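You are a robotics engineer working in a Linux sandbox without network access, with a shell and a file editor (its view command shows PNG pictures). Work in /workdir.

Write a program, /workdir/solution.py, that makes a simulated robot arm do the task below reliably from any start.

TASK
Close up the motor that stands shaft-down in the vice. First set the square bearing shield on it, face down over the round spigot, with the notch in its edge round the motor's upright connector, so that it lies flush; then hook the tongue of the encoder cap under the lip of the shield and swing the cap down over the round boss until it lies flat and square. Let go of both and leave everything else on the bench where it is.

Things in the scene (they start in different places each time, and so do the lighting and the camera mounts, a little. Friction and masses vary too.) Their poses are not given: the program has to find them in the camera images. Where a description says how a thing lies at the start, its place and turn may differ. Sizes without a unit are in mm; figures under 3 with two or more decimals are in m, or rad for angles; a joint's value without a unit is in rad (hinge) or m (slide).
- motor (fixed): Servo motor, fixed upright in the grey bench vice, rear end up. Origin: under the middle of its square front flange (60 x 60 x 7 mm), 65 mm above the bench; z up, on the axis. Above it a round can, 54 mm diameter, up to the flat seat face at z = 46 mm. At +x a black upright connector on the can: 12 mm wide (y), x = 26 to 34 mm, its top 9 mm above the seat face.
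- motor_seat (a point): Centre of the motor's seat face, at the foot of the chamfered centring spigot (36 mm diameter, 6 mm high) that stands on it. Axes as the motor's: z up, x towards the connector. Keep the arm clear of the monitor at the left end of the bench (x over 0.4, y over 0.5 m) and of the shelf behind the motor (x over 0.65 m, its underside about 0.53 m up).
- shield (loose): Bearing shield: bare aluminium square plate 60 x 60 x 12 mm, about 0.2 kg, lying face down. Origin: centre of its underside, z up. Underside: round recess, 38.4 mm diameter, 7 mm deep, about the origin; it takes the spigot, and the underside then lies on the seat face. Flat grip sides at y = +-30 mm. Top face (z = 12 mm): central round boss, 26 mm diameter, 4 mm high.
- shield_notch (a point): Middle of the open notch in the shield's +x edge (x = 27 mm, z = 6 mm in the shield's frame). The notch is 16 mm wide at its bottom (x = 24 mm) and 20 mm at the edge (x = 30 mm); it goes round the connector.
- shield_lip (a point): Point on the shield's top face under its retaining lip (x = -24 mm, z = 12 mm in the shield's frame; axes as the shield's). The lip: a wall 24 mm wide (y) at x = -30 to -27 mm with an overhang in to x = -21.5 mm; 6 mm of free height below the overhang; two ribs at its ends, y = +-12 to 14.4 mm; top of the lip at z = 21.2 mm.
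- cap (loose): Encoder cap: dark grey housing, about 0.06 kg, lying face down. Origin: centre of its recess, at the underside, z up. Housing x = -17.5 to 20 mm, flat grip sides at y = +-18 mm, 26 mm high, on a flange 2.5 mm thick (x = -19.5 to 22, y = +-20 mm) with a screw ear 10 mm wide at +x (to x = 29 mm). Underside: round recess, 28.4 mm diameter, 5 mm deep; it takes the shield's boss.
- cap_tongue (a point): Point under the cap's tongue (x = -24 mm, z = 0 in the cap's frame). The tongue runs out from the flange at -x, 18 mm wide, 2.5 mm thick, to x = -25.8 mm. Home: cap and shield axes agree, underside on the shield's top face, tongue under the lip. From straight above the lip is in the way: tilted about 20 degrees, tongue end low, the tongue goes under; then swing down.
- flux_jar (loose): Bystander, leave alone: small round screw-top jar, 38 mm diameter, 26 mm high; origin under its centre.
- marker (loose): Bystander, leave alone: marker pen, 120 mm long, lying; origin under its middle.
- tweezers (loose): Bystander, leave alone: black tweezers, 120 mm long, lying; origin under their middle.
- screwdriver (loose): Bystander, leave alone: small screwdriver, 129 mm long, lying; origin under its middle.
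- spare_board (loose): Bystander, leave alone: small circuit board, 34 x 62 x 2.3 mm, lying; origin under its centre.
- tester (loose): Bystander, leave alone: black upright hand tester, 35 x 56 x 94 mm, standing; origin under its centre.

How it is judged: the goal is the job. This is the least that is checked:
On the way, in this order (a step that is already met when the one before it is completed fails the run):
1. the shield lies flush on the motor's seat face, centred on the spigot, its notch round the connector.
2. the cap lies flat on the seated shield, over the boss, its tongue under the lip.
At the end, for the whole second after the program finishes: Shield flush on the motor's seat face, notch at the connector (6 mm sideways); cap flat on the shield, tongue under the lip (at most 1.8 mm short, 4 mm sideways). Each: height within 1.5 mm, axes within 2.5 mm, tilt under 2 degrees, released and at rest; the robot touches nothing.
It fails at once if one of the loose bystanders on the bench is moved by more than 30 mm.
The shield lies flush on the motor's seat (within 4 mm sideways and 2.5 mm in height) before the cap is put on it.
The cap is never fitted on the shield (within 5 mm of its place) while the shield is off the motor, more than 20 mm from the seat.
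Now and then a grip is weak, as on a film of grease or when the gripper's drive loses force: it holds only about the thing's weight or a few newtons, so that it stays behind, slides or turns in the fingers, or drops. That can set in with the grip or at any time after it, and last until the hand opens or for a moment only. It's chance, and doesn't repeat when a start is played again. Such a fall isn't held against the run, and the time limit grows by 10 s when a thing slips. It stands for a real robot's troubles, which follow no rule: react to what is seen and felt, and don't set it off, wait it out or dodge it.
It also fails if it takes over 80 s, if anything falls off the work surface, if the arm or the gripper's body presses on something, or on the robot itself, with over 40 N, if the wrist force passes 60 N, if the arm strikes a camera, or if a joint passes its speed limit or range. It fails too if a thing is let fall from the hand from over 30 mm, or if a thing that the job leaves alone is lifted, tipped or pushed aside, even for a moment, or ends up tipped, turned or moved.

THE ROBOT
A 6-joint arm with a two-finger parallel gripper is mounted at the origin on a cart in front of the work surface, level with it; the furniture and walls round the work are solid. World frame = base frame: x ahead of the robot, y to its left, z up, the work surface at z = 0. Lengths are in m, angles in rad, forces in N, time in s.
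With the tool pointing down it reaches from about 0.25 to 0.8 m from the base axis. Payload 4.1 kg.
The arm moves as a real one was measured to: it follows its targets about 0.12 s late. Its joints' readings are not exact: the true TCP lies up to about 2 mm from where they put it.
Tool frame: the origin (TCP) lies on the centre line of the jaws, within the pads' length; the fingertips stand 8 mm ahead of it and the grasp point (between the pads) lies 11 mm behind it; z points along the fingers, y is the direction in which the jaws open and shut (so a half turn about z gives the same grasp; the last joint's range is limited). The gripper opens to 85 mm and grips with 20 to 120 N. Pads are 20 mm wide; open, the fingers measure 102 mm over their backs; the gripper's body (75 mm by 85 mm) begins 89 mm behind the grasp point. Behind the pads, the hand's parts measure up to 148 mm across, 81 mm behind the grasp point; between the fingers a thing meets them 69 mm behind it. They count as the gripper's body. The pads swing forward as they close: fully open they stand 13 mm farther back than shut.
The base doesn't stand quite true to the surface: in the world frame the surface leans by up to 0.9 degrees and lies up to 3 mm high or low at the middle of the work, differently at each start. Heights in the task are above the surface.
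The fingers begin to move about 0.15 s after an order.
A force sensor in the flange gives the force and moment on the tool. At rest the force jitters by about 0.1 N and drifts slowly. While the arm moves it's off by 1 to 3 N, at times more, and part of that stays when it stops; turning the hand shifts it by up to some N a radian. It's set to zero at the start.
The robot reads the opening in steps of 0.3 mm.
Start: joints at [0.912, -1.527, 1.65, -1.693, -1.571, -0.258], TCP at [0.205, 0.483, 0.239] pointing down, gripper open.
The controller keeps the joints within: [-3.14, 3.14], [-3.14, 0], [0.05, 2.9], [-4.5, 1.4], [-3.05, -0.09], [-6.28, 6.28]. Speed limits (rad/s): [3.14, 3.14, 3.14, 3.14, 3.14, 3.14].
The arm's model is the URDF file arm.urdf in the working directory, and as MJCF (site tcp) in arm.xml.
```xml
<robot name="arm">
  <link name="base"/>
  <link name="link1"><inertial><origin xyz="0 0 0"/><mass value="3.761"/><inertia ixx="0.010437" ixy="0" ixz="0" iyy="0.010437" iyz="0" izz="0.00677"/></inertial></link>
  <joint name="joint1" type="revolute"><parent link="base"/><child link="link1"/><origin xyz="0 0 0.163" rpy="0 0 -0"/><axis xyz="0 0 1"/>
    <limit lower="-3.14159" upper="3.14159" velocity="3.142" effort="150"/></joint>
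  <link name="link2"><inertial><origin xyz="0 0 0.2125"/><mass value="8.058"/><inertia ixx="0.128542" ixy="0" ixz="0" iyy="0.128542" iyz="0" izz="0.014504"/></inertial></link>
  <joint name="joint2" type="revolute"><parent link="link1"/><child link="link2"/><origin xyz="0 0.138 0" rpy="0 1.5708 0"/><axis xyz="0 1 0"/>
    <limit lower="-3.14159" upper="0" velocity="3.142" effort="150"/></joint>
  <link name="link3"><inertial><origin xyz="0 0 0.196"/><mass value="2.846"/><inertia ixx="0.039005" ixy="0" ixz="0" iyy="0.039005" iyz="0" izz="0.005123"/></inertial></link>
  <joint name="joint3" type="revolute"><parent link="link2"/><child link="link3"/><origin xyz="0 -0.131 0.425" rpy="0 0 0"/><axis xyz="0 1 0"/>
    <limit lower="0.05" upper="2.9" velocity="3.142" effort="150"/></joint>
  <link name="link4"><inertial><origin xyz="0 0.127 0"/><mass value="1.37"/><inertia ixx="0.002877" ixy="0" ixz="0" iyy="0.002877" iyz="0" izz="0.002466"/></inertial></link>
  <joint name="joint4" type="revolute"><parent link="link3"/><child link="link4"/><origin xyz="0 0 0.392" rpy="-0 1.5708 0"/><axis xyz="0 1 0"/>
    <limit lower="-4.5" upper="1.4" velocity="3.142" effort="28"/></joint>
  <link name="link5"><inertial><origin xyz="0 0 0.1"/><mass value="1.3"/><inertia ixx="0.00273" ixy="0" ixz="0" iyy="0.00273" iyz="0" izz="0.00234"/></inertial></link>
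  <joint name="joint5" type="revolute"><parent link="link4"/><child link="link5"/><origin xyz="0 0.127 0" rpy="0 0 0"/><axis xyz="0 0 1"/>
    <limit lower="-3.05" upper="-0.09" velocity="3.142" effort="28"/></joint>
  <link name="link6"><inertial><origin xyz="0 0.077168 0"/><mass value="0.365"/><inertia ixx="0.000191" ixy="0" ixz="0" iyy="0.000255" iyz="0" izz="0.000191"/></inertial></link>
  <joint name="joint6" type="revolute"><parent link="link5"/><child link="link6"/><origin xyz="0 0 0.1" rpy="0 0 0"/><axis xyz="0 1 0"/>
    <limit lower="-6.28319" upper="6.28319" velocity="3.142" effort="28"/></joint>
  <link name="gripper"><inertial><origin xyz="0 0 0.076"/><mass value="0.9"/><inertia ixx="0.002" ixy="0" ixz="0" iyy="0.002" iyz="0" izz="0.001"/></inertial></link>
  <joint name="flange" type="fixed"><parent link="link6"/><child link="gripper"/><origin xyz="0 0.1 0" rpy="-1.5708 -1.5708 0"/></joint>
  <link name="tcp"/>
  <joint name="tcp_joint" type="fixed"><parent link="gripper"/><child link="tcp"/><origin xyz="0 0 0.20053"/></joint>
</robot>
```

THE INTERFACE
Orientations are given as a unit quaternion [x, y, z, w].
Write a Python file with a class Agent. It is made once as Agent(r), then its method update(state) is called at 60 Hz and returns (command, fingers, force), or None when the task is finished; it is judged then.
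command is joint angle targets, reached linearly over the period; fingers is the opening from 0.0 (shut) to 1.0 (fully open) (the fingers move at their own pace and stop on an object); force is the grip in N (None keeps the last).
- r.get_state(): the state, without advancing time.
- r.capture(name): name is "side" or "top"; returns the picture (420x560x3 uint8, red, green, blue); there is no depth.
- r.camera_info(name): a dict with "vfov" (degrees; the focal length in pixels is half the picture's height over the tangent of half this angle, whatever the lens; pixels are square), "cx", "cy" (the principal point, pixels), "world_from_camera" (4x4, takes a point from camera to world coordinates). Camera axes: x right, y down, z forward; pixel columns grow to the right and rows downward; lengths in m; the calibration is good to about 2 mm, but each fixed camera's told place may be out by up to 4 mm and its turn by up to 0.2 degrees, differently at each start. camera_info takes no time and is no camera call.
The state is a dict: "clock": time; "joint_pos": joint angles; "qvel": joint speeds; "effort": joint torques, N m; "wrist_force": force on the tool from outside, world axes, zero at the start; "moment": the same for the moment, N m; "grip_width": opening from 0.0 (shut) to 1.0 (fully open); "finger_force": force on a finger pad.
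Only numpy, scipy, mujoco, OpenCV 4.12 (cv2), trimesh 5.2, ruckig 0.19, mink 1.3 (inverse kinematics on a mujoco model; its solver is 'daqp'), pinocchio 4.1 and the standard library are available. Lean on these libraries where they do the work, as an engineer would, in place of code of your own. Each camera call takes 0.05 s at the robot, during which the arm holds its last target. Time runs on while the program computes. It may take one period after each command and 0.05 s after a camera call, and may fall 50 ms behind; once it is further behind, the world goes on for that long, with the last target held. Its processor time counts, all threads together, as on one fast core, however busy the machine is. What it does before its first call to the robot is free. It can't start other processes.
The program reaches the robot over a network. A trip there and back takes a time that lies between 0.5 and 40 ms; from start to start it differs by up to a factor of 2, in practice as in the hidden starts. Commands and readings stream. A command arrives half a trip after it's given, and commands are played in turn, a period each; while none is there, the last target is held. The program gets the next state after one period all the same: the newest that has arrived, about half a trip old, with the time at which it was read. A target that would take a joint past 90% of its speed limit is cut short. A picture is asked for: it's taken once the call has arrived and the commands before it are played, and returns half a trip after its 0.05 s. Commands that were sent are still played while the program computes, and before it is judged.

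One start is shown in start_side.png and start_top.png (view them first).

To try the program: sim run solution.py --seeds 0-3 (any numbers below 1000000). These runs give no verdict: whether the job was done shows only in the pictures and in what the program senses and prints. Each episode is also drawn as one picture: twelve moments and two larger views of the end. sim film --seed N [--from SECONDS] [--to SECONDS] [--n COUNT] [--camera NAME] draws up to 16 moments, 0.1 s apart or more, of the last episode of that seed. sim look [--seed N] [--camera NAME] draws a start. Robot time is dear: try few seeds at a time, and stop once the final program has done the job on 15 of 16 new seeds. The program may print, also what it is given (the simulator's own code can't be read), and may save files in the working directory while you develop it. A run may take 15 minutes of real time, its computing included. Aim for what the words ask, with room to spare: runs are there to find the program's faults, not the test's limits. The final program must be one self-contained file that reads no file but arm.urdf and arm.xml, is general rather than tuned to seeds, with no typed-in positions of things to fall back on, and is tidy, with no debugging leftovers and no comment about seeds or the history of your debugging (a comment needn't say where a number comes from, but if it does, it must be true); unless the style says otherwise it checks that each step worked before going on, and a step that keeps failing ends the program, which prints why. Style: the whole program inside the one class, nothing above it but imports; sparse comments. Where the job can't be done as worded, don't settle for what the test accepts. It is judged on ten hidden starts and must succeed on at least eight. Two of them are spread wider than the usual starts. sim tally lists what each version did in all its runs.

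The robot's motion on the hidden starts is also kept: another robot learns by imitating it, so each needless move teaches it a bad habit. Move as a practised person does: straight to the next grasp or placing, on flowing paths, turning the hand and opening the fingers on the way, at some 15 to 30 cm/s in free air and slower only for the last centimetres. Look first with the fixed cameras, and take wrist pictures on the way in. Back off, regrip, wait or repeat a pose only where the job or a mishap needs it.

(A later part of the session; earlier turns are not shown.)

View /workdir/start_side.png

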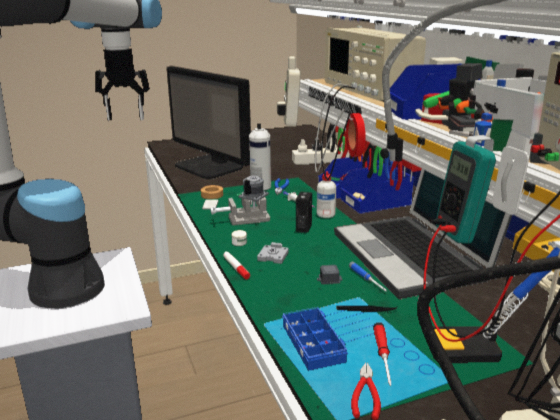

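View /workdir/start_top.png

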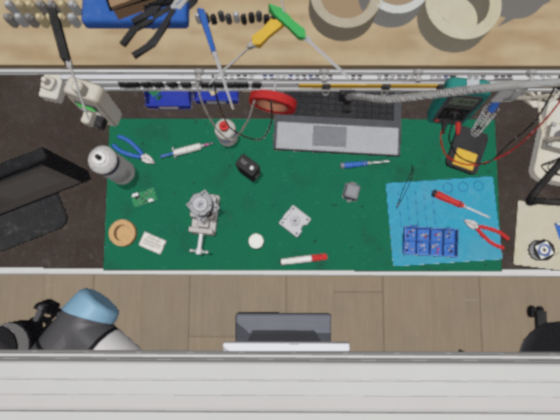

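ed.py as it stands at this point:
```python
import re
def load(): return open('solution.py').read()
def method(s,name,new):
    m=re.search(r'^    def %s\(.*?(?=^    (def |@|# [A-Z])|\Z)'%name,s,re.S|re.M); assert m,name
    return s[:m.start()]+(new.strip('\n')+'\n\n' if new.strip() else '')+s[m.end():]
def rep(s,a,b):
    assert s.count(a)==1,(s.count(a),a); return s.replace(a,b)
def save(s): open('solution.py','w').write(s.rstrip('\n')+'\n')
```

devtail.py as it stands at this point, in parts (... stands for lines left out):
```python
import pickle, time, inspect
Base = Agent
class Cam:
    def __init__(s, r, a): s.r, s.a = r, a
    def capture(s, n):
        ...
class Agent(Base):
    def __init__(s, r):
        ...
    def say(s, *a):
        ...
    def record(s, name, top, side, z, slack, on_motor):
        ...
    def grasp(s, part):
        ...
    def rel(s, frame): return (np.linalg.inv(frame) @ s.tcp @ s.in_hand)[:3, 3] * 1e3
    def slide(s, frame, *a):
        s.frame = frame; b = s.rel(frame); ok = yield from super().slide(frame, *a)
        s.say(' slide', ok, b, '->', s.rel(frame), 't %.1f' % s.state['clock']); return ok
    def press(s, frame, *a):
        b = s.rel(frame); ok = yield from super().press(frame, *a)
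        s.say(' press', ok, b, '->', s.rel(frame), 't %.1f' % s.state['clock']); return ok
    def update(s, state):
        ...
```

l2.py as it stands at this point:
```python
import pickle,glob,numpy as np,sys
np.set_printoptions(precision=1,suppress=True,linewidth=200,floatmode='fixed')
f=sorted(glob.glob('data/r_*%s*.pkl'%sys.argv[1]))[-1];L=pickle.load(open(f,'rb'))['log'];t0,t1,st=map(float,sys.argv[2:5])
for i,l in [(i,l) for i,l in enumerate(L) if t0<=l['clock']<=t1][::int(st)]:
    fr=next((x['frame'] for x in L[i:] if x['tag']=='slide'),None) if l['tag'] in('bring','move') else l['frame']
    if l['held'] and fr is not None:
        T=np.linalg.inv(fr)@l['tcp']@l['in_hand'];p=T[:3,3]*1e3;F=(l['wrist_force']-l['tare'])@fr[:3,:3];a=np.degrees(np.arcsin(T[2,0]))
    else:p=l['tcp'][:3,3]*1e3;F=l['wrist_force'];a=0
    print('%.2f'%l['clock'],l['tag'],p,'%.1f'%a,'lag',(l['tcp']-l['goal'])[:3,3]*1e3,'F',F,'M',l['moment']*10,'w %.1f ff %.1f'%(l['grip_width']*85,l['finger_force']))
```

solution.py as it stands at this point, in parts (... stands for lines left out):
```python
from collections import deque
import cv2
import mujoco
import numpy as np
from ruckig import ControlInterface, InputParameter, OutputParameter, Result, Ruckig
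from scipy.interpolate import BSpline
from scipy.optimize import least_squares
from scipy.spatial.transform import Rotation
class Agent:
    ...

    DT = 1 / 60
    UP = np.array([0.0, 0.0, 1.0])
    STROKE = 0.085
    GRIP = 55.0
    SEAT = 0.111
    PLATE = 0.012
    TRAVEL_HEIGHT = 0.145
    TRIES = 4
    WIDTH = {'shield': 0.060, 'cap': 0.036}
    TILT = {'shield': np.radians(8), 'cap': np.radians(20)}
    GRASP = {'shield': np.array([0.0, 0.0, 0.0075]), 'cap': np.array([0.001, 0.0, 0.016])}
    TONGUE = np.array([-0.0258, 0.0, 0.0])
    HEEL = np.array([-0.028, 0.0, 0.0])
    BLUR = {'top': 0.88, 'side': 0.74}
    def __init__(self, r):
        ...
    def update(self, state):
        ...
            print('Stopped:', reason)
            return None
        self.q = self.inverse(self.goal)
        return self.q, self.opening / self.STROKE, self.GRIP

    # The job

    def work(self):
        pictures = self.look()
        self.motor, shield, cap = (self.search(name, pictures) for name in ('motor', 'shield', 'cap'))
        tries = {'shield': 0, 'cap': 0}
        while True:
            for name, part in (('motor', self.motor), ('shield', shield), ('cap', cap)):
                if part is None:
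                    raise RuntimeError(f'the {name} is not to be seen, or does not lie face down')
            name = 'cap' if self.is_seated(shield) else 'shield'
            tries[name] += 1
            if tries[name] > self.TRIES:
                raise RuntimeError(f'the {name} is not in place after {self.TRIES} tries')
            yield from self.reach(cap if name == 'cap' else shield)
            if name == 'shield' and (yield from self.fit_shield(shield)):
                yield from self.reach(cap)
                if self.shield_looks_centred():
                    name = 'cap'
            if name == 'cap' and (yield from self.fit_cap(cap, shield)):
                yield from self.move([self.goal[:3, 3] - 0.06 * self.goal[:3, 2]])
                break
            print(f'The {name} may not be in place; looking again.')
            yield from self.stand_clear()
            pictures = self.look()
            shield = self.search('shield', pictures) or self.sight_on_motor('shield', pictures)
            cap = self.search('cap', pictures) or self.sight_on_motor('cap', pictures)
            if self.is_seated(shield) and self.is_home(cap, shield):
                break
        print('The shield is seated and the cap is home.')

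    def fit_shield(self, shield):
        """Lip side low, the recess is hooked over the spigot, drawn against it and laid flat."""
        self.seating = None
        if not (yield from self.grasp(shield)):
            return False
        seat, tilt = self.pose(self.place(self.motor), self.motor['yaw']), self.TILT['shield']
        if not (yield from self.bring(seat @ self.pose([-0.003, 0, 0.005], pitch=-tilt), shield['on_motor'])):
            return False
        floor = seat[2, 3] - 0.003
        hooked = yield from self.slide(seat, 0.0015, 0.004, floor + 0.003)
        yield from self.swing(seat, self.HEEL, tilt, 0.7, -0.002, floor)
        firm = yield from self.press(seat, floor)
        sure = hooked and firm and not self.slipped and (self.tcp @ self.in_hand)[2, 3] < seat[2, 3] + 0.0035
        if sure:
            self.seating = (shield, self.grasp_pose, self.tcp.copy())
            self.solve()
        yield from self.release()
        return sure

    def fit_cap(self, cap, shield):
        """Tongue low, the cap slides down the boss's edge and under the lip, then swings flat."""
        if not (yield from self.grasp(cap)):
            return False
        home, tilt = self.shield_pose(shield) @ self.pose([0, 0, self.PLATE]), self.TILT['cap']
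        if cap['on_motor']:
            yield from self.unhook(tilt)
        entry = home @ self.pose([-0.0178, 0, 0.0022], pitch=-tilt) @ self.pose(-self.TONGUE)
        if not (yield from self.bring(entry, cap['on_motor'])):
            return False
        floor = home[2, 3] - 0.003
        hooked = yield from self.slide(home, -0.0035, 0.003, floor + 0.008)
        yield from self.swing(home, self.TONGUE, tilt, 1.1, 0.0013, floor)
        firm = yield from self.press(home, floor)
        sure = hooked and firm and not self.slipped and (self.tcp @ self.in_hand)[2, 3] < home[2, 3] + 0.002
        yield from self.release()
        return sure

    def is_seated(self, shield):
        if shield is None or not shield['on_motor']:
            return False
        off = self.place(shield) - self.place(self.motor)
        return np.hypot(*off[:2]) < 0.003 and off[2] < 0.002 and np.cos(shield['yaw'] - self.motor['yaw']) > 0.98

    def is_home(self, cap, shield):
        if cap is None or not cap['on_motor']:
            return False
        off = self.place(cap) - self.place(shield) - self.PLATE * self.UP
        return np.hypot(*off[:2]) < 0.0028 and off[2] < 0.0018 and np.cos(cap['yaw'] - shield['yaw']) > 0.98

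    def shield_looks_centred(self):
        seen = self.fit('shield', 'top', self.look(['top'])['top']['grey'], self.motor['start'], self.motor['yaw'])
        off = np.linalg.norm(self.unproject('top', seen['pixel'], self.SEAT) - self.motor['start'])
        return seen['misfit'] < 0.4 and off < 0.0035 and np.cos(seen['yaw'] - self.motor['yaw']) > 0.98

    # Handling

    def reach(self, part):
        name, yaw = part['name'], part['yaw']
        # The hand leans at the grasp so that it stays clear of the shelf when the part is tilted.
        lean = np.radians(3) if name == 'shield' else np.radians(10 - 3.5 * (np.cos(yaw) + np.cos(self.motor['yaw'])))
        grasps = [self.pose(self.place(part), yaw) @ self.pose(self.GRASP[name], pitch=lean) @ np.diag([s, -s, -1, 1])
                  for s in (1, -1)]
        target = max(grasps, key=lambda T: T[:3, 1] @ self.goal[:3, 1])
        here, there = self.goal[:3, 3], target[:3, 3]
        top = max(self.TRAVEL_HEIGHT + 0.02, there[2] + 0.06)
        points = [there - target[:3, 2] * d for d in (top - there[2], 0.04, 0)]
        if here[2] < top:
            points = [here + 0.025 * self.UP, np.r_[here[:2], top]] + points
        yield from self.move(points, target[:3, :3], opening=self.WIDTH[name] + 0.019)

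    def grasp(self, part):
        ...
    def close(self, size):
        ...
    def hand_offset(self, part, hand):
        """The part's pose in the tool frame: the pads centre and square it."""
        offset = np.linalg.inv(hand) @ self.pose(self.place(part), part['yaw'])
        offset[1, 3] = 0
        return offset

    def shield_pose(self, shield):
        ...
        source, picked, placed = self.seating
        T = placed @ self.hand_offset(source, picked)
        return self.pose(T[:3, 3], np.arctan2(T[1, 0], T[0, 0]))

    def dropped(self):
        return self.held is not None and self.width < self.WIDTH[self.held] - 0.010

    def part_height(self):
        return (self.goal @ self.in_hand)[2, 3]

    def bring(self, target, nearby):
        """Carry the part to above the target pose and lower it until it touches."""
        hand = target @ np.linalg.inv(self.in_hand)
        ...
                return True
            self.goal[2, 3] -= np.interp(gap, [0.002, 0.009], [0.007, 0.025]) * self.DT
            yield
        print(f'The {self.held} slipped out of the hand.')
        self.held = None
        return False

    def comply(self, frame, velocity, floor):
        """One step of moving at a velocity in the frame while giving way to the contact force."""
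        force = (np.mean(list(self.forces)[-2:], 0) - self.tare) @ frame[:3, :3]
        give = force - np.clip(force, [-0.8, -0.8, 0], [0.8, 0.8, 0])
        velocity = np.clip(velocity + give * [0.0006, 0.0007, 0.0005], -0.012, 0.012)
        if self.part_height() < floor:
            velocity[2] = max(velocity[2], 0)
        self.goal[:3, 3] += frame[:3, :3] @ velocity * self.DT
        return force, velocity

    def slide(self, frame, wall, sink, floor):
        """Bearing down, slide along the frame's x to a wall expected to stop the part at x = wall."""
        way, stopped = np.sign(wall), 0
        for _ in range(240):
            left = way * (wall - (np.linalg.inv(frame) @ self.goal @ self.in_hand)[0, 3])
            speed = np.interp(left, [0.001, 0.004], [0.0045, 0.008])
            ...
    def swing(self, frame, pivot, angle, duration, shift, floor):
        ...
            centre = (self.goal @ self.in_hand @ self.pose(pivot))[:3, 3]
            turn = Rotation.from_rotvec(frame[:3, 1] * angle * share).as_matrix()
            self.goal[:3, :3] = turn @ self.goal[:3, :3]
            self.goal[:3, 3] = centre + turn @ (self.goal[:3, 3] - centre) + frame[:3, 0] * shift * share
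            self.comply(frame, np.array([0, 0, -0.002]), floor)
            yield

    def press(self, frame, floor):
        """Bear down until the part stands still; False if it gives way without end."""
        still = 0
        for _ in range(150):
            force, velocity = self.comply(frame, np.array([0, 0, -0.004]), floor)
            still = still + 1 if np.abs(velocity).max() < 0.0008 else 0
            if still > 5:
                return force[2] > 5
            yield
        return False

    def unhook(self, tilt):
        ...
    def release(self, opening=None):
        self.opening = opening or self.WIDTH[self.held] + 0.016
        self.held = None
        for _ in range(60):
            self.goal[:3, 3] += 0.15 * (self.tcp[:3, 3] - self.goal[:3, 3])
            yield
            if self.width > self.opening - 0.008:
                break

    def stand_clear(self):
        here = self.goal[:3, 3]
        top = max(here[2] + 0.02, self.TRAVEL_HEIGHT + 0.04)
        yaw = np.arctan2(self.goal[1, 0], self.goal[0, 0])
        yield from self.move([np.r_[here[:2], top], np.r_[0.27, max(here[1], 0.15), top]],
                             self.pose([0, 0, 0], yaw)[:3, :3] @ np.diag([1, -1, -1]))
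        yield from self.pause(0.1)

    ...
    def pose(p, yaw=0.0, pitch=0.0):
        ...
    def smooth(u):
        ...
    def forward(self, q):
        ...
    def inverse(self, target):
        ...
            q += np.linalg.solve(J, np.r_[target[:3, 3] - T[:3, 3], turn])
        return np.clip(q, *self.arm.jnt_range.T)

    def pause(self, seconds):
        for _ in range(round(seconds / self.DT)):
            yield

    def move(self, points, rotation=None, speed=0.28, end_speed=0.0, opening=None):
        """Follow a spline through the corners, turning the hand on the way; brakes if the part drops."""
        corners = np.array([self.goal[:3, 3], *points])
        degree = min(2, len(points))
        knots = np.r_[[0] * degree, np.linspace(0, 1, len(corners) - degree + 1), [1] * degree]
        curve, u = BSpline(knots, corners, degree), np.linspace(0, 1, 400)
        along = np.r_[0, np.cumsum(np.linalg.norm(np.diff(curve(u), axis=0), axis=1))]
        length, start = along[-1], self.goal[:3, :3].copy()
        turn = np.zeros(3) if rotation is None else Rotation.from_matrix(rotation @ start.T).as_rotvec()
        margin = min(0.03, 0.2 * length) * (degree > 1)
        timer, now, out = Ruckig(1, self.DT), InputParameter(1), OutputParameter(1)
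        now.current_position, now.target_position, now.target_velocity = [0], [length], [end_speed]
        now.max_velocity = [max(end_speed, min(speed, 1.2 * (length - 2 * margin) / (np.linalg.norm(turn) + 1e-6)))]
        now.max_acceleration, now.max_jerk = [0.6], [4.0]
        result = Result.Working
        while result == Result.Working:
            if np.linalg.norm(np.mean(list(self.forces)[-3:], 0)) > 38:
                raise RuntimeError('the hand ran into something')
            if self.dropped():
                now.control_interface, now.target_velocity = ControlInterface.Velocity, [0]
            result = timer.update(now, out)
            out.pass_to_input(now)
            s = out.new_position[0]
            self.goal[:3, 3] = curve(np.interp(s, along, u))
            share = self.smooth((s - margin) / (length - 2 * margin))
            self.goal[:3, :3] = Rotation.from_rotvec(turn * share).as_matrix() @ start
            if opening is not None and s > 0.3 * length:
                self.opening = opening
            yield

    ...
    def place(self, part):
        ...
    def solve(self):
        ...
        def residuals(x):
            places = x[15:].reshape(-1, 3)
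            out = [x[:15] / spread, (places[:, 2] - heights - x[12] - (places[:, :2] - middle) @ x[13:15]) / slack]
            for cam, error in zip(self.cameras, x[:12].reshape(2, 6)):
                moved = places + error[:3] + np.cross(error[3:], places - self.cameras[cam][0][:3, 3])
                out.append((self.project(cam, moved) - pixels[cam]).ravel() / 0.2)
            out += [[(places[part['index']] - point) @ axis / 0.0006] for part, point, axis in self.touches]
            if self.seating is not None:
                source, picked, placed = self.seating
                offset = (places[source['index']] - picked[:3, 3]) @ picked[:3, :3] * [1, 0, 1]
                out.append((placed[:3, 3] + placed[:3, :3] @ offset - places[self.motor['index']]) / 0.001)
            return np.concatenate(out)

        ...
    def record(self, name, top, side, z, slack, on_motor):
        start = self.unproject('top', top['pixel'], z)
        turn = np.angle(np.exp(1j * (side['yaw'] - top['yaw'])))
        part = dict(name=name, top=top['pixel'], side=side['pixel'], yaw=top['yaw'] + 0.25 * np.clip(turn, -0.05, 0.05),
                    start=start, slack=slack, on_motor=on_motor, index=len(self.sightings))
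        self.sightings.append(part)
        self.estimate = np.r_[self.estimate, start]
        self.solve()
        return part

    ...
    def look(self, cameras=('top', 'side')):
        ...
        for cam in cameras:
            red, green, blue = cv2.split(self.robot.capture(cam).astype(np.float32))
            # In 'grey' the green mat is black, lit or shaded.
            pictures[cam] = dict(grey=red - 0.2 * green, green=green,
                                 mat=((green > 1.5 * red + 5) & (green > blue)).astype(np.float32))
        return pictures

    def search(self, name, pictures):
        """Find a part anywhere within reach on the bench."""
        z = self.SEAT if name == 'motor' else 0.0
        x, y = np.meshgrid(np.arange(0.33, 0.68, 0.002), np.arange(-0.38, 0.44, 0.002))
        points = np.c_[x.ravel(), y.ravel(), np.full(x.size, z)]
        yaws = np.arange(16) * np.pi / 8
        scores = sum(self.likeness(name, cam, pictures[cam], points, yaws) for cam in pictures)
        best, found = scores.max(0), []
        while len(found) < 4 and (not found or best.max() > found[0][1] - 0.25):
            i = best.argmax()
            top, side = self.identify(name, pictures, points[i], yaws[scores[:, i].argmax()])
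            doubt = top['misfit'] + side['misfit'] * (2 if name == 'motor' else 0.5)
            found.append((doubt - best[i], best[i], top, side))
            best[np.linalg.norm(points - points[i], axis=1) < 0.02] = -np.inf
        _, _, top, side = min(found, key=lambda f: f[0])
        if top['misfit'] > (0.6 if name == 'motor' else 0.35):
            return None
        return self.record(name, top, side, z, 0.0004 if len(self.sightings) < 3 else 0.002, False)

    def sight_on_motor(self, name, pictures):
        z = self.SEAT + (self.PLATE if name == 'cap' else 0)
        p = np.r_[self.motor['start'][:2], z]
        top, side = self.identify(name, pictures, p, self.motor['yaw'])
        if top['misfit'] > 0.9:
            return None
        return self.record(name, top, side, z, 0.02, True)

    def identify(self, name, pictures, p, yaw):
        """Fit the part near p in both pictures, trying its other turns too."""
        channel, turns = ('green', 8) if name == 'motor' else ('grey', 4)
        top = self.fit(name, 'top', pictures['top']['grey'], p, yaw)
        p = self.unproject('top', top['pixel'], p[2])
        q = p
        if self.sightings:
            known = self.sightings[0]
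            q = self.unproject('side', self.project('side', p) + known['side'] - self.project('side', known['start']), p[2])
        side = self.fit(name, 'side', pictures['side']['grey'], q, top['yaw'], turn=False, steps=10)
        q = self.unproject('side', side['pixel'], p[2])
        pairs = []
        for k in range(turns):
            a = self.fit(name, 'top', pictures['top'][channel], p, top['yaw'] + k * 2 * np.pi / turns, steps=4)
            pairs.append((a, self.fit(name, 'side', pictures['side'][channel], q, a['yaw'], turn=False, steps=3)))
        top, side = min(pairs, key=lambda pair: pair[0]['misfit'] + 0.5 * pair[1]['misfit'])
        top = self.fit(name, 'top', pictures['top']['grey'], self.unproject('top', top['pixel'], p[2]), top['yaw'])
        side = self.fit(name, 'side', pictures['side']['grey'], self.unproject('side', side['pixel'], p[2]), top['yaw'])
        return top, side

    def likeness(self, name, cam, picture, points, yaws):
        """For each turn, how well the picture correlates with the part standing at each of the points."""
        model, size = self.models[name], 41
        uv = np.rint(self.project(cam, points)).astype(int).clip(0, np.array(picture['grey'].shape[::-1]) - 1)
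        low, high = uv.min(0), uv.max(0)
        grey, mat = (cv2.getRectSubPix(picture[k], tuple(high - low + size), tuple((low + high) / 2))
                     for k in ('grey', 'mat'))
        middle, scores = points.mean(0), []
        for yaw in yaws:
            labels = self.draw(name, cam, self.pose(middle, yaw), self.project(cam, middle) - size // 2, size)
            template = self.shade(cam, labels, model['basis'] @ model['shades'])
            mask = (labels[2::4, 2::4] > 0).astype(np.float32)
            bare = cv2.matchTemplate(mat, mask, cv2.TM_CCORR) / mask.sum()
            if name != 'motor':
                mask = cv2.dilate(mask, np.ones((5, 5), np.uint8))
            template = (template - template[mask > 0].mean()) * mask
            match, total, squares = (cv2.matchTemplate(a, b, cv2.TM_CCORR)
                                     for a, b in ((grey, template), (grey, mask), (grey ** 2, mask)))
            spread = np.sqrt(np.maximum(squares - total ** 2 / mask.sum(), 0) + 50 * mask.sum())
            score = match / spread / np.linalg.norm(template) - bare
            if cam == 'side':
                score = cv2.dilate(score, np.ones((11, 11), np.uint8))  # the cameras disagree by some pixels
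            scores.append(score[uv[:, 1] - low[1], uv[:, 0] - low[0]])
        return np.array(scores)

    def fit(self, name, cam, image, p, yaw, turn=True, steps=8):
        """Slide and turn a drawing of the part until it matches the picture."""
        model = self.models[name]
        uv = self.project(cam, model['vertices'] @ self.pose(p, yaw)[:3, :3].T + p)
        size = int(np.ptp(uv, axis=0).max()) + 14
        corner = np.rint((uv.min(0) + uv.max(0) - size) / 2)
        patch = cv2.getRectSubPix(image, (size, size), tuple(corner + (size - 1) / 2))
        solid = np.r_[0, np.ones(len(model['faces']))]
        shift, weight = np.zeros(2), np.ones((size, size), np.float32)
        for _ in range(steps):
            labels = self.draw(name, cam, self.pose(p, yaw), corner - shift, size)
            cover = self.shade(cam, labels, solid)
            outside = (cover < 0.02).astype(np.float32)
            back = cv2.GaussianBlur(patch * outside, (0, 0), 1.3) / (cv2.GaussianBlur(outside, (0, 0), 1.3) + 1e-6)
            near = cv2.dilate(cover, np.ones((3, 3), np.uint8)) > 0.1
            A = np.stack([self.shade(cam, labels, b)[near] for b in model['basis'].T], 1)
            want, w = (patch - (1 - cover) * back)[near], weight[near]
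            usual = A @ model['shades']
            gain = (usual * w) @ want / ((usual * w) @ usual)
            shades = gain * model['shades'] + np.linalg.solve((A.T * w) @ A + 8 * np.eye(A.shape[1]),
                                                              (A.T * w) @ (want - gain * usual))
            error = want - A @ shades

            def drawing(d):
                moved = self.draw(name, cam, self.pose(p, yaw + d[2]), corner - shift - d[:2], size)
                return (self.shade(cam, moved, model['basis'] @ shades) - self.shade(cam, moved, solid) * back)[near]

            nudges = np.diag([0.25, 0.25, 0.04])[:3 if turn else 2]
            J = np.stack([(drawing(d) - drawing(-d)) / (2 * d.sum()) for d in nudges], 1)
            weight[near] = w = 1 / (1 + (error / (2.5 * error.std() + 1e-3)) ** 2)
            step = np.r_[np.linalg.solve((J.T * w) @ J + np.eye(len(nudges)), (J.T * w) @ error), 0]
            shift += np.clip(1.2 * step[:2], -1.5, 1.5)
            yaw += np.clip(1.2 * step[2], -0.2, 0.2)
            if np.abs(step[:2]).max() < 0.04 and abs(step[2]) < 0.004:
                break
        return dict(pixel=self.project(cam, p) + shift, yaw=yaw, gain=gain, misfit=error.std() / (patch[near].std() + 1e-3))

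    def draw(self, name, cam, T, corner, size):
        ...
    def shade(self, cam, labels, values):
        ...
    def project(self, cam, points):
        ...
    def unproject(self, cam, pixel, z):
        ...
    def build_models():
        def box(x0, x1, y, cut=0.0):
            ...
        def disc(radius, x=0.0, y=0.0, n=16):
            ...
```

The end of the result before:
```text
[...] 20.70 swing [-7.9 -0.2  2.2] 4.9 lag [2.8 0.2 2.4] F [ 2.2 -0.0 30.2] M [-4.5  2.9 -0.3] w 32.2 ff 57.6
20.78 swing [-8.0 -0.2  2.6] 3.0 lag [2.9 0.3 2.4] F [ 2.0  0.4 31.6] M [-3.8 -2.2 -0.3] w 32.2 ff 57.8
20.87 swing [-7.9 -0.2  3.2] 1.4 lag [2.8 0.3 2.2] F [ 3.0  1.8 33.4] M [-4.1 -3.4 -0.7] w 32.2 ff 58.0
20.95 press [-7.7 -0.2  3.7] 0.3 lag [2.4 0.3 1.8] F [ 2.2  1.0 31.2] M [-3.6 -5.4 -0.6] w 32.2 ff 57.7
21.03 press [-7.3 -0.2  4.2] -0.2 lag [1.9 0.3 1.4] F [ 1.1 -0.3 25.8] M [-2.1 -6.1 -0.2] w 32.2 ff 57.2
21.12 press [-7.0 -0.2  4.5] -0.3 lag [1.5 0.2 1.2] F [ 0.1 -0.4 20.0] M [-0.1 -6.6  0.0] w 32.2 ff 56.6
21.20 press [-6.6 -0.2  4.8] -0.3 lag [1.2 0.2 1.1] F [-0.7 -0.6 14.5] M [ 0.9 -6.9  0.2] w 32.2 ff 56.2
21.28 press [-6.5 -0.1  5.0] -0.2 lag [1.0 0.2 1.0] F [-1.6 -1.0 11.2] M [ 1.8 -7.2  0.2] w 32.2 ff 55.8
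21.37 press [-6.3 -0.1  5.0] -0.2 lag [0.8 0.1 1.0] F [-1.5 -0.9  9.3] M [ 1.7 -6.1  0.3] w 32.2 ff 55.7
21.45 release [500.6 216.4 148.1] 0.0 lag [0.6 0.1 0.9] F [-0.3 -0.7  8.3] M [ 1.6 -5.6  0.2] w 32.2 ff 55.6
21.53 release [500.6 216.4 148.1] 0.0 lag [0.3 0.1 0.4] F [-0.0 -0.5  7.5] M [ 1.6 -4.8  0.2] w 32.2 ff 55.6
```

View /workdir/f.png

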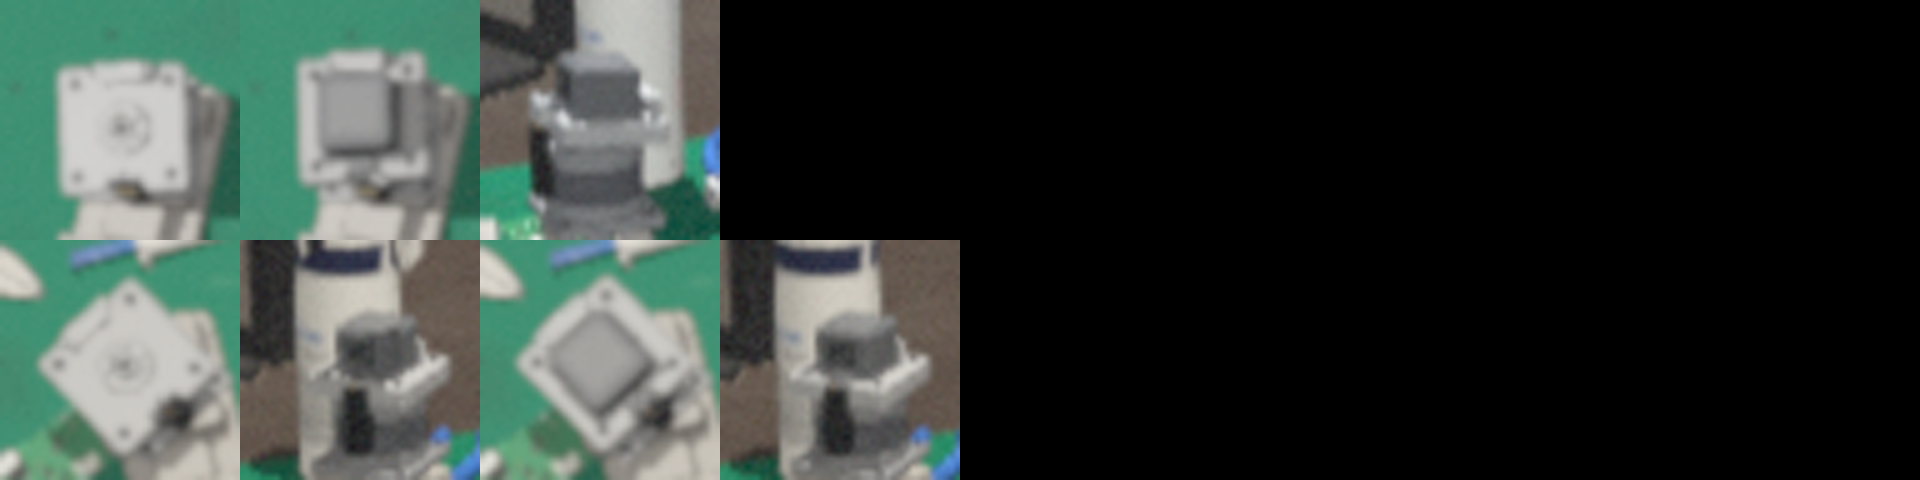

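```bash
cd /workdir; python - <<'E'
from ed import *
s=load()
s=method(s,'work','''
    def work(self):
        pictures = self.look()
        self.motor = self.require('motor', self.search('motor', pictures))
        shield, cap = (self.require(name, self.search(name, pictures)) for name in ('shield', 'cap'))
        tries = {'shield': 0, 'cap': 0}
        while not self.is_home(cap):
            name = 'cap' if cap['on_motor'] or self.is_seated(shield) else 'shield'
            tries[name] += 1
            if tries[name] > self.TRIES:
                raise RuntimeError(f'the {name} is not in place after {self.TRIES} tries')
            if cap['on_motor']:
                yield from self.reach(cap)
                yield from self.take_off(cap, spot)
            else:
                spot = self.pose(self.place(cap), cap['yaw'])
                yield from self.reach(cap if name == 'cap' else shield)
                if name == 'shield' and (yield from self.fit_shield(shield)):
                    yield from self.reach(cap)
                    name = 'cap' if self.shield_looks_centred() else 'shield'
                if name == 'cap' and (yield from self.fit_cap(cap, shield)):
                    yield from self.move([self.goal[:3, 3] - 0.06 * self.goal[:3, 2]])
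                    break
            print(f'The {name} may not be in place; looking again.')
            yield from self.stand_clear()
            pictures = self.look()
            cap = self.require('cap', self.search('cap', pictures) or self.sight_on_motor('cap', pictures))
            if not cap['on_motor']:
                shield = self.require('shield', self.sight_on_motor('shield', pictures) or self.search('shield', pictures))
        print('The shield is seated and the cap is home.')

    @staticmethod
    def require(name, part):
        if part is None:
            raise RuntimeError(f'the {name} is not to be seen, or is not the right way up')
        return part
''')
s=method(s,'fit_shield','''
    def fit_shield(self, shield):
        """Lip side low, the recess is hooked over the spigot, drawn against it and laid flat."""
        self.seating, tilt = None, self.TILT['shield']

        def seat():
            return self.pose(self.place(self.motor), self.motor['yaw'])

        if not (yield from self.fetch(shield, lambda: seat() @ self.pose([-0.003, 0, 0.005], pitch=-tilt))):
            return False
        frame = seat()
        hooked = yield from self.draw_against_spigot(frame)
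        yield from self.swing(frame, self.HEEL, tilt, 0.7, -0.002)
        firm = yield from self.press(frame)
        sure = hooked and firm and not self.slipped and self.part_in(frame, self.tcp)[2] < 0.003
        if sure:
            self.seating = (shield, self.grasp_pose, self.tcp.copy())
            self.solve()
        yield from self.release()
        return sure
''')
s=method(s,'fit_cap','''
    def fit_cap(self, cap, shield):
        """Tongue low, the cap slides down the boss's edge and under the lip, then swings flat."""
        tilt = self.TILT['cap']
        entry = self.pose([-0.0178, 0, 0.0022], pitch=-tilt) @ self.pose(-self.TONGUE)

        def home():
            return self.shield_pose(shield) @ self.pose([0, 0, self.PLATE])

        if not (yield from self.fetch(cap, lambda: home() @ entry)):
            return False
        frame = home()
        hooked = yield from self.slide_under_lip(frame)
        yield from self.swing(frame, self.TONGUE, tilt, 1.1, 0.0007)
        firm = yield from self.press(frame)
        sure = hooked and firm and not self.slipped and self.part_in(frame, self.tcp)[2] < 0.002
        yield from self.release()
        return sure

    def take_off(self, cap, spot):
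        """Unhook a cap that sits askew and set it back on the bench."""
        if not (yield from self.grasp(cap)):
            return
        tilted = self.goal @ self.in_hand @ self.pose(self.TONGUE + [0.002, 0, 0.001], pitch=-self.TILT['cap'])
        for back in (0, 0.009):
            hand = tilted @ self.pose([back, 0, 0] - self.TONGUE) @ np.linalg.inv(self.in_hand)
            yield from self.move([hand[:3, 3]], hand[:3, :3], speed=0.03)
        hand = spot @ np.linalg.inv(self.in_hand)
        yield from self.move(self.route(hand[:3, 3] + 0.016 * self.UP), hand[:3, :3], end_speed=0.025)
        if (yield from self.lower(hand[2, 3])):
            yield from self.release()
''')
s=method(s,'is_seated','''
    def is_seated(self, shield):
        off = self.place(shield) - self.place(self.motor)
        return np.hypot(*off[:2]) < 0.003 and off[2] < 0.002 and np.cos(shield['yaw'] - self.motor['yaw']) > 0.98
''')
s=method(s,'is_home','''
    def is_home(self, cap):
        """The cap lies this low only if both it and the shield are flat."""
        off = self.place(cap) - self.place(self.motor) - self.PLATE * self.UP
        return np.hypot(*off[:2]) < 0.0035 and abs(off[2]) < 0.0018 and np.cos(cap['yaw'] - self.motor['yaw']) > 0.97
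''')
s=rep(s,s[s.index("        here, there = self.goal[:3, 3], target[:3, 3]"):s.index("    def grasp")],'''        yield from self.move(self.route(target[:3, 3], -target[:3, 2]), target[:3, :3], opening=self.WIDTH[name] + 0.019)

    def route(self, there, approach=UP):
        """Corners of a path that leaves upward, passes over the things on the bench and comes in along the approach."""
        here = self.goal[:3, 3]
        if np.hypot(*(there - here)[:2]) < 0.025:
            top = max(here[2], there[2]) + 0.012
            return [np.r_[here[:2], top], np.r_[there[:2], top], there]
        rise, fall = (max(self.TRAVEL_HEIGHT - p[2], least) for p, least in ((here, 0.05), (there, 0.03)))
        leave = [here + h * self.UP for h in (0.022, rise)] if here[2] < self.TRAVEL_HEIGHT + 0.01 else []
        arrive = [there + h * approach for h in ((fall, 0.04) if fall > 0.06 else (fall,))]
        return leave + arrive + [there]

    def fetch(self, part, target):
        """Pick the part up, carry it over target() and lower it until it touches."""
        for _ in range(3):
            if not (yield from self.grasp(part)):
                return False
            start, hand = self.goal.copy(), target() @ np.linalg.inv(self.in_hand)

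            def weak_at_start():
                return self.slipped and np.linalg.norm(self.tcp[:3, 3] - start[:3, 3]) < 0.01

            if not (yield from self.move(self.route(hand[:3, 3] + 0.014 * self.UP), hand[:3, :3], end_speed=0.025,
                                         abort=weak_at_start)) and not self.dropped():
                print(f'The grip on the {self.held} went weak; gripping again.')
                yield from self.move([start[:3, 3] + 0.001 * self.UP], start[:3, :3], speed=0.05)
                yield from self.release()
                yield from self.move([start[:3, 3]], speed=0.05)
                continue
            return (yield from self.lower(hand[2, 3]))
        return False

''')
s=rep(s,"        offset[1, 3] = 0\n","        offset[1, 3] = 0\n        offset[2, 3] += self.FLEX[part['name']]\n")
s=rep(s,"the pads centre and square it.","the pads centre it, and carry it forward as they squeeze.")
s=rep(s,"    TONGUE =","    FLEX = {'shield': 0.0013, 'cap': 0.0007}\n    TONGUE =")
s=rep(s,"* [1, 0, 1]\n","* [1, 0, 1]\n                offset[2] += self.FLEX['shield']\n")
s=method(s,'part_height','''
    def part_in(self, frame, hand):
        return (np.linalg.inv(frame) @ hand @ self.in_hand)[:3, 3]
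''')
s=method(s,'bring','''
    def lower(self, height):
        """Lower the part until it touches, which is expected with the hand at this height."""
        while not self.dropped():
            gap = self.goal[2, 3] - height
            self.tare = np.mean(list(self.forces)[:6], 0)
            if gap < -0.003 or self.forces[-1][2] - self.tare[2] > (1.8 if gap < 0.006 else 4.0):
                return True
            self.goal[2, 3] -= np.interp(gap, [0.002, 0.009], [0.007, 0.012 if self.slipped else 0.025]) * self.DT
            yield
        print(f'The {self.held} slipped out of the hand.')
        self.held = None
        return False
''')
s=method(s,'comply','''
    def comply(self, frame, velocity, floor):
        """One step at a velocity in the frame, giving way to the contact force and staying above the floor."""
        force = (np.mean(list(self.forces)[-3:], 0) - self.tare) @ frame[:3, :3]
        give = force - np.clip(force, [-0.8, -0.8, 0], [0.8, 0.8, 0])
        velocity = np.clip(velocity + give * [0.0006, 0.0007, 0.0005], -0.012, 0.012)
        if self.part_in(frame, self.goal)[2] < floor:
            velocity[2] = max(velocity[2], 0)
        self.goal[:3, 3] += frame[:3, :3] @ velocity * self.DT
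        return force, velocity
''')
s=method(s,'slide','''
    def draw_against_spigot(self, seat):
        """Bearing down, slide the shield towards the connector until the spigot stops it."""
        stopped = 0
        for _ in range(240):
            x = self.part_in(seat, self.goal)[0]
            _, velocity = self.comply(seat, np.array([np.interp(x, [-0.002, 0.001], [0.007, 0.0045]), 0, -0.004]), 0.0)
            stopped = stopped + 1 if velocity[0] < 0.0022 and np.abs(velocity[1:]).max() < 0.0012 else 0
            if stopped > 3 or x > 0.006:
                return -0.002 < x < 0.006
            yield
        return False

    def slide_under_lip(self, home):
        """Slide the tongue in lightly and only so far: a few newtons on the lip tip the shield off its spigot."""
        for _ in range(240):
            x = self.part_in(home, self.goal)[0]
            speed, sink = np.interp(x, [-0.002, 0.001], [0.0035, 0.008]), np.interp(x, [0, 0.0015], [0.0015, 0.004])
            force, _ = self.comply(home, np.array([-speed, 0, -sink]), 0.006)
            if x < -0.0039 or force[0] - 0.35 * max(force[2], 0) > (1.5 if x < -0.001 else 3):
                return x < -0.001
            yield
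        return False
''')
s=method(s,'swing','''
    def swing(self, frame, pivot, angle, duration, shift):
        """Lay the part flat about one of its points, easing it off the wall by shift; slower if it meets resistance."""
        progress = 0.0
        while progress < 1:
            force, _ = self.comply(frame, np.array([0, 0, -0.002]), -0.003)
            step = np.interp(force[2], [9, 16], [1, 0.15]) * self.DT / duration
            share, progress = self.smooth(progress + step) - self.smooth(progress), progress + step
            centre = (self.goal @ self.in_hand @ self.pose(pivot))[:3, 3]
            turn = Rotation.from_rotvec(frame[:3, 1] * angle * share).as_matrix()
            self.goal[:3, :3] = turn @ self.goal[:3, :3]
            self.goal[:3, 3] = centre + turn @ (self.goal[:3, 3] - centre) + frame[:3, 0] * shift * share
            yield
''')
s=rep(s,"def press(self, frame, floor):","def press(self, frame):")
s=rep(s,"np.array([0, 0, -0.004]), floor)","np.array([0, 0, -0.004]), -0.0035)")
s=rep(s,"False if it gives way without end","False if nothing bears it")
s=method(s,'unhook','')
s=rep(s,"end_speed=0.0, opening=None):","end_speed=0.0, opening=None, abort=None):")
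s=rep(s,"brakes if the part drops.","False if cut short by a drop or abort().")
s=rep(s,"""            if self.dropped():
                now.control_interface, now.target_velocity = ControlInterface.Velocity, [0]
""","""            if self.dropped() or (abort and abort()):
                now.control_interface, now.target_velocity = ControlInterface.Velocity, [0]
                now.max_acceleration, now.max_jerk = [1.5], [20.0]
""")
s=rep(s,"                self.opening = opening\n            yield\n","                self.opening = opening\n            yield\n        return now.control_interface == ControlInterface.Position\n")
s=rep(s,"TRAVEL_HEIGHT = 0.145","TRAVEL_HEIGHT = 0.155")
s=rep(s,"max(here[2] + 0.02, self.TRAVEL_HEIGHT + 0.04)","max(here[2] + 0.02, self.TRAVEL_HEIGHT + 0.04)")
s=method(s,'search','''
    def search(self, name, pictures):
        """Find a part on the mat, anywhere between the bench's edge and the shelf."""
        z = self.SEAT if name == 'motor' else 0.0
        x, y = np.meshgrid(np.arange(0.33, 0.63, 0.002), np.arange(-0.38, 0.44, 0.002))
        points = np.c_[x.ravel(), y.ravel(), np.full(x.size, z)]
        yaws = np.arange(16) * np.pi / 8
        scores = sum(self.likeness(name, cam, pictures[cam], points, yaws) for cam in pictures)
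        best, found = scores.max(0), []
        least = best.max() - 0.25
        for _ in range(4):
            i = best.argmax()
            if best[i] < least:
                break
            top, side = self.identify(name, pictures, points[i], yaws[scores[:, i].argmax()])
            if name == 'motor':
                found.append((top['misfit'] + 2 * side['misfit'] - best[i], top, side))
            elif top['misfit'] < 0.33 and side['misfit'] < 0.6 and self.lies_free(name, pictures['top'], top):
                found.append((top['misfit'] + 0.5 * side['misfit'] - best[i], top, side))
            best[np.linalg.norm(points - points[i], axis=1) < 0.02] = -np.inf
        if not found:
            return None
        _, top, side = min(found, key=lambda f: f[0])
        return self.record(name, top, side, z, 0.0004 if len(self.sightings) < 3 else 0.002, False)

    def lies_free(self, name, picture, seen):
        """A real part has mat round much of it, and is as bright as the motor."""
        angles = np.arange(24) * np.pi / 12
        ring = 0.8 * self.WIDTH[name] * np.c_[np.cos(angles), np.sin(angles), 0 * angles]
        u, v = np.rint(self.project('top', self.unproject('top', seen['pixel'], 0) + ring)).astype(int).T
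        return picture['mat'][v, u].mean() > 0.4 and 0.35 < seen['gain'] / self.motor['gain'] < 1.6
''')
s=rep(s,"start=start, slack=slack,","gain=top['gain'], start=start, slack=slack,")
s=method(s,'sight_on_motor','''
    def sight_on_motor(self, name, pictures):
        z = self.SEAT + (self.PLATE if name == 'cap' else 0)
        centre = self.pose(self.motor['start'][:2].tolist() + [z], self.motor['yaw'])
        starts = [(centre @ self.pose([x, 0, 0]))[:3, 3] for x in (0, -0.006, 0.006)]
        top, side = min((self.identify(name, pictures, p, self.motor['yaw'], turns=1) for p in starts),
                        key=lambda pair: pair[0]['misfit'] + pair[1]['misfit'])
        if top['misfit'] > (0.33 if name == 'shield' else 0.8) or side['misfit'] > 0.6:
            return None
        return self.record(name, top, side, z, 0.02, True)
''')
s=rep(s,"def identify(self, name, pictures, p, yaw):","def identify(self, name, pictures, p, yaw, turns):")
s=rep(s,"channel, turns = ('green', 8) if name == 'motor' else ('grey', 4)","channel = 'green' if name == 'motor' else 'grey'")
s=rep(s,"yaws[scores[:, i].argmax()])","yaws[scores[:, i].argmax()], 8 if name == 'motor' else 4)")
save(s)
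s=open('devtail.py').read()
a=s.index("    def slide(");b=s.index("    def press(")
s=s[:a]+''.join('''    def %s(s, frame):
        s.frame = frame; b = s.rel(frame); ok = yield from super().%s(frame)
        s.say(' slide', ok, b, '->', s.rel(frame), 't %%.1f' %% s.state['clock']); return ok
'''%(n,n) for n in('draw_against_spigot','slide_under_lip'))+s[b:]
open('devtail.py','w').write(s)
s=open('l2.py').read().replace("x['tag']=='slide'","x['tag'][:5] in('slide','draw_')").replace("'bring'","'lower'");open('l2.py','w').write(s)
E
cat > off.py <<'E'
import pickle,glob,numpy as np,sys,time
import solution
np.set_printoptions(precision=1,suppress=True)
class R:
    def __init__(s,cams): s.c=cams
    def camera_info(s,n): T,f,c=s.c[n];return dict(world_from_camera=T,vfov=2*np.degrees(np.arctan(210/f)),cx=c[0],cy=c[1])
    def get_state(s): return dict(joint_pos=[0.912,-1.527,1.65,-1.693,-1.571,-0.258])
    def capture(s,n): return s.im[n]
class A(solution.Agent):
    def identify(s,name,*a,**k):
        t,sd=super().identify(name,*a,**k);s.tr.append('%.2f/%.2f'%(t['misfit'],sd['misfit']));return t,sd
def show(a,tag,fn,*args):
    a.tr=[];t=time.time();p=fn(*args)
    print('  ',tag,args[0],None if p is None else ((a.place(p)-(a.place(a.motor) if p['on_motor'] else 0))*1e3,round(np.degrees(p['yaw'])%360,1),'g%.2f'%(p['gain']/a.sightings[0]['gain'])),a.tr,'%.2f'%(time.time()-t));return p
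if __name__=='__main__':
  for f in sorted(glob.glob('data/r_*%s*.pkl'%(sys.argv[1] if len(sys.argv)>1 else ''))):
    d=pickle.load(open(f,'rb'));P=d['pics'];r=R(d['cams']);a=A(r);print(f)
    for i in range(len(P)-1):
        if P[i][0]=='top' and P[i+1][0]=='side' and P[i][1]==P[i+1][1]:
            r.im={'top':P[i][2],'side':P[i+1][2]};pic=a.look()
            if i==0:
                a.tr=[];a.motor=a.search('motor',pic);a.search('shield',pic);a.search('cap',pic);continue
            print(' t',d['log'][min(P[i][1],len(d['log'])-1)]['clock'])
            for n in('shield','cap'): show(a,'bench',a.search,n,pic);show(a,'motor',a.sight_on_motor,n,pic)
E
python off.py
```

```text
data/r_1799217896_551_284.pkl
data/r_1799217920_497_218.pkl
 t 13.8833
   bench shield None ['0.57/0.50', '0.41/0.43'] 0.19
   motor shield (array([-1.4, -0.9,  7.7]), np.float64(180.5), 'g1.07') ['0.20/0.47', '0.19/0.47', '0.20/0.47'] 0.09
   bench cap None ['0.48/0.39', '0.66/0.29', '0.49/0.68'] 0.25
   motor cap (array([ 9.3, 10.5, -2.4]), np.float64(179.5), 'g1.63') ['0.37/0.49', '0.36/0.53', '0.37/0.51'] 0.14
 t 16.275
   bench shield None ['0.57/0.50', '0.42/0.42'] 0.21
   motor shield (array([-1.3,  0.3,  0.8]), np.float64(181.4), 'g1.07') ['0.20/0.35', '0.19/0.34', '0.20/0.35'] 0.07
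   bench cap (array([562.1, -22.4,   0.6]), np.float64(242.0), 'g0.97') ['0.20/0.23'] 0.13
   motor cap (array([ 5.9, 11. , -1.7]), np.float64(178.2), 'g1.63') ['0.36/0.57', '0.38/0.58', '0.43/0.57'] 0.13
 t 29.7167
   bench shield None ['0.57/0.50', '0.68/0.41'] 0.19
   motor shield None ['0.60/0.63', '0.62/0.62', '0.62/0.63'] 0.14
   bench cap None ['0.47/0.39', '0.49/0.69'] 0.17
   motor cap (array([6.6, 9.8, 9.7]), np.float64(178.8), 'g1.33') ['0.75/0.35', '0.50/0.36', '0.76/0.34'] 0.12
data/r_1799218076_551_284.pkl
 t 24.4417
   bench shield None ['0.50/0.50'] 0.14
   motor shield None ['0.59/0.71', '0.59/0.70', '0.59/0.71'] 0.13
   bench cap None ['0.46/0.43', '0.23/0.42', '0.46/0.52', '0.37/0.48'] 0.30
   motor cap (array([ 0.5,  1.3, 12.9]), np.float64(221.5), 'g1.09') ['0.51/0.30', '0.59/0.31', '0.55/0.31'] 0.12
data/r_1799218117_497_218.pkl
 t 23.3
   bench shield None ['0.56/0.50', '0.69/0.42'] 0.22
   motor shield None ['0.65/0.60', '0.65/0.59', '0.66/0.59'] 0.14
   bench cap None ['0.48/0.40', '0.49/0.67'] 0.19
   motor cap (array([-2.4,  8.8, 14.2]), np.float64(168.6), 'g1.10') ['0.68/0.38', '0.73/0.38', '0.61/0.38'] 0.12
```

```bash
cd /workdir; cat > t3.py <<'E'
from off import *
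import cv2
ims=[]
for f in sorted(glob.glob('data/r_*.pkl'))[1:]:
    d=pickle.load(open(f,'rb'));P=d['pics'];r=R(d['cams']);a=A(r);a.tr=[]
    r.im={'top':P[-2][2],'side':P[-1][2]};pic=a.look();m=d['sightings'][0]
    c=a.project('top',m['start']).astype(int);im=pic['top']['grey'][c[1]-18:c[1]+18,c[0]-18:c[0]+18]
    ims.append(cv2.resize(im*1.5,(540,540),interpolation=cv2.INTER_NEAREST));print(im[17,4:-4].round())
cv2.imwrite('f.png',np.hstack(ims).clip(0,255).astype('u1'))
E
python t3.py
```

View /workdir/f.png

```text
[ 55. 113. 143. 149. 134. 113. 110. 115. 118. 118. 118. 117. 118. 117.
 117. 116. 115. 107.  89.  62.  45.  57.  75.  82.  83.  78.  67.  62.]
[ 97. 110. 109.  97.  92. 100. 105. 107. 111. 110. 110. 110. 111. 110.
 110. 111. 111. 107. 105.  98.  91.  81.  69.  74.  99. 116. 109. 100.]
[ 68. 124. 141. 139. 113.  98.  99. 103. 105. 106. 105. 106. 105. 105.
 106. 103.  99.  90.  73.  50.  44.  59.  73.  80.  77.  74.  62.  59.]
```

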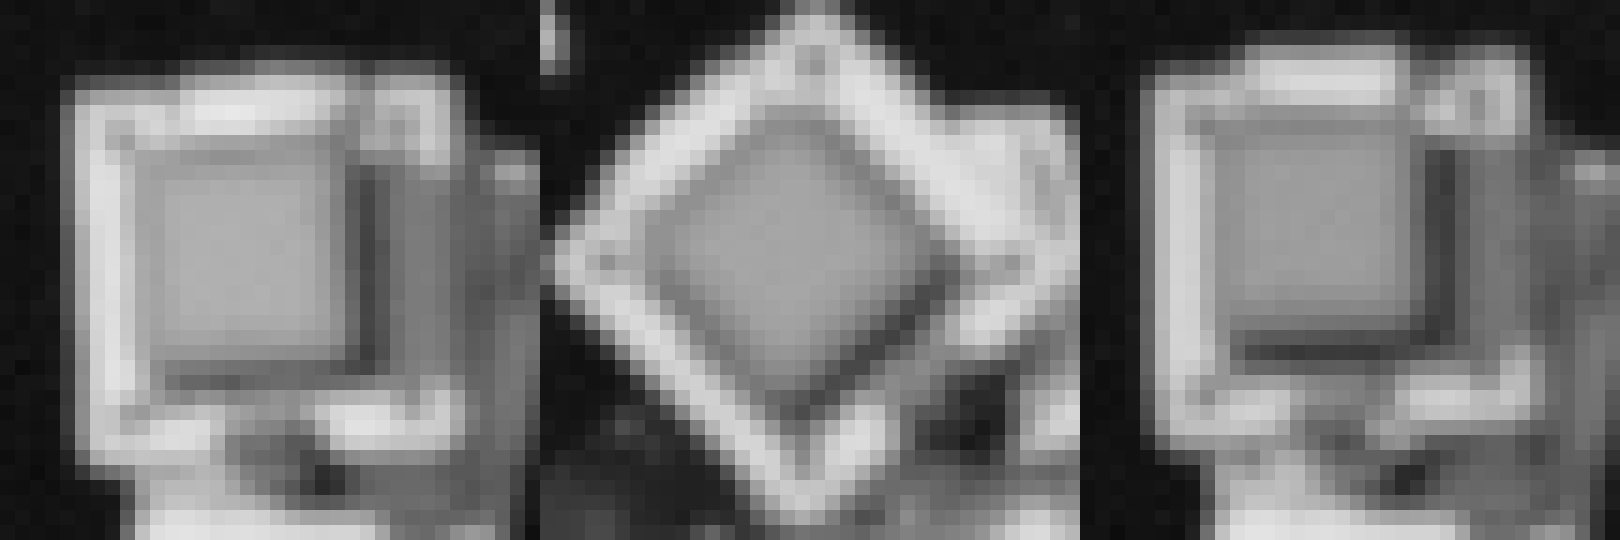

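```bash
cd /workdir; python - <<'E'
from ed import *
s=load()
s=method(s,'sight_on_motor','''
    def sight_on_motor(self, name, pictures):
        """Find a part lying on the motor, in place or not."""
        z, yaw = self.SEAT + (self.PLATE if name == 'cap' else 0), self.motor['yaw']
        points = np.r_[self.motor['start'][:2], z] + 0.001 * np.mgrid[-14:15, -14:15, 0:1].reshape(3, -1).T
        yaws = yaw + np.radians([-20, -10, 0, 10, 20])
        scores = self.likeness(name, 'top', pictures['top'], points, yaws, on_mat=False)
        k, i = np.unravel_index(scores.argmax(), scores.shape)
        top = self.fit(name, 'top', pictures['top']['grey'], points[i], yaws[k], inside=name == 'cap')
        side = self.fit_side(name, pictures, self.unproject('top', top['pixel'], z), top['yaw'])
        if top['misfit'] > (0.33 if name == 'shield' else 0.6) or side['misfit'] > 0.6:
            return None
        return self.record(name, top, side, z, 0.02, True)

    def fit_side(self, name, pictures, p, yaw):
        """Fit the side picture to a part seen at p from the top, allowing for the cameras' disagreement."""
        if self.sightings:
            shift = self.motor['side'] - self.project('side', self.motor['start'])
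            p = self.unproject('side', self.project('side', p) + shift, p[2])
        return self.fit(name, 'side', pictures['side']['grey'], p, yaw, turn=False, steps=10)
''')
a=s.index("        q = p\n");b=s.index("        pairs = []")
s=s[:a]+"        q = self.unproject('side', self.fit_side(name, pictures, p, top['yaw'])['pixel'], p[2])\n"+s[b:]
s=rep(s,"p, yaw, turns):","p, yaw):")
s=rep(s,"channel = 'green' if name == 'motor' else 'grey'","channel, turns = ('green', 8) if name == 'motor' else ('grey', 4)")
s=rep(s,", 8 if name == 'motor' else 4)",")")
s=rep(s,"def likeness(self, name, cam, picture, points, yaws):","def likeness(self, name, cam, picture, points, yaws, on_mat):")
s=rep(s,"            if name != 'motor':\n                mask","            if on_mat:\n                mask")
s=rep(s,"pictures[cam], points, yaws) for","pictures[cam], points, yaws, name != 'motor') for")
s=rep(s,"turn=True, steps=8):","turn=True, steps=8, inside=False):")
s=rep(s,"near = cv2.dilate(cover, np.ones((3, 3), np.uint8)) > 0.1","near = cover > 0.8 if inside else cv2.dilate(cover, np.ones((3, 3), np.uint8)) > 0.1")
save(s)
s=open('off.py').read()
s=s.replace("def show","    def fit_side(s,name,*a):\n        r=super().fit_side(name,*a);s.tr.append('(%.2f/%.2f)'%(s.lt,r['misfit']));return r\n    def fit(s,name,cam,*a,**k):\n        r=super().fit(name,cam,*a,**k)\n        if cam=='top':s.lt=r['misfit']\n        return r\ndef show")
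open('off.py','w').write(s)
E
python off.py | grep -v bench
```

```text
data/r_1799217896_551_284.pkl
data/r_1799217920_497_218.pkl
 t 13.8833
   motor shield (array([-2.4, -0.6,  7.3]), np.float64(181.1), 'g1.07') ['(0.20/0.52)'] 0.03
   motor cap None ['(0.66/0.59)'] 0.02
 t 16.275
   motor shield (array([-1.2,  0.3,  0.6]), np.float64(181.0), 'g1.07') ['(0.19/0.34)'] 0.02
   motor cap None ['(0.66/0.56)'] 0.02
 t 29.7167
   motor shield None ['(0.61/0.63)'] 0.03
   motor cap None ['(0.79/0.35)'] 0.02
data/r_1799218076_551_284.pkl
 t 24.4417
   motor shield None ['(0.81/0.74)'] 0.03
   motor cap (array([ 1. ,  0.8, 13. ]), np.float64(221.6), 'g1.08') ['(0.37/0.32)'] 0.02
data/r_1799218117_497_218.pkl
 t 23.3
   motor shield None ['(0.74/0.61)'] 0.03
   motor cap None ['(0.91/0.41)'] 0.02
```

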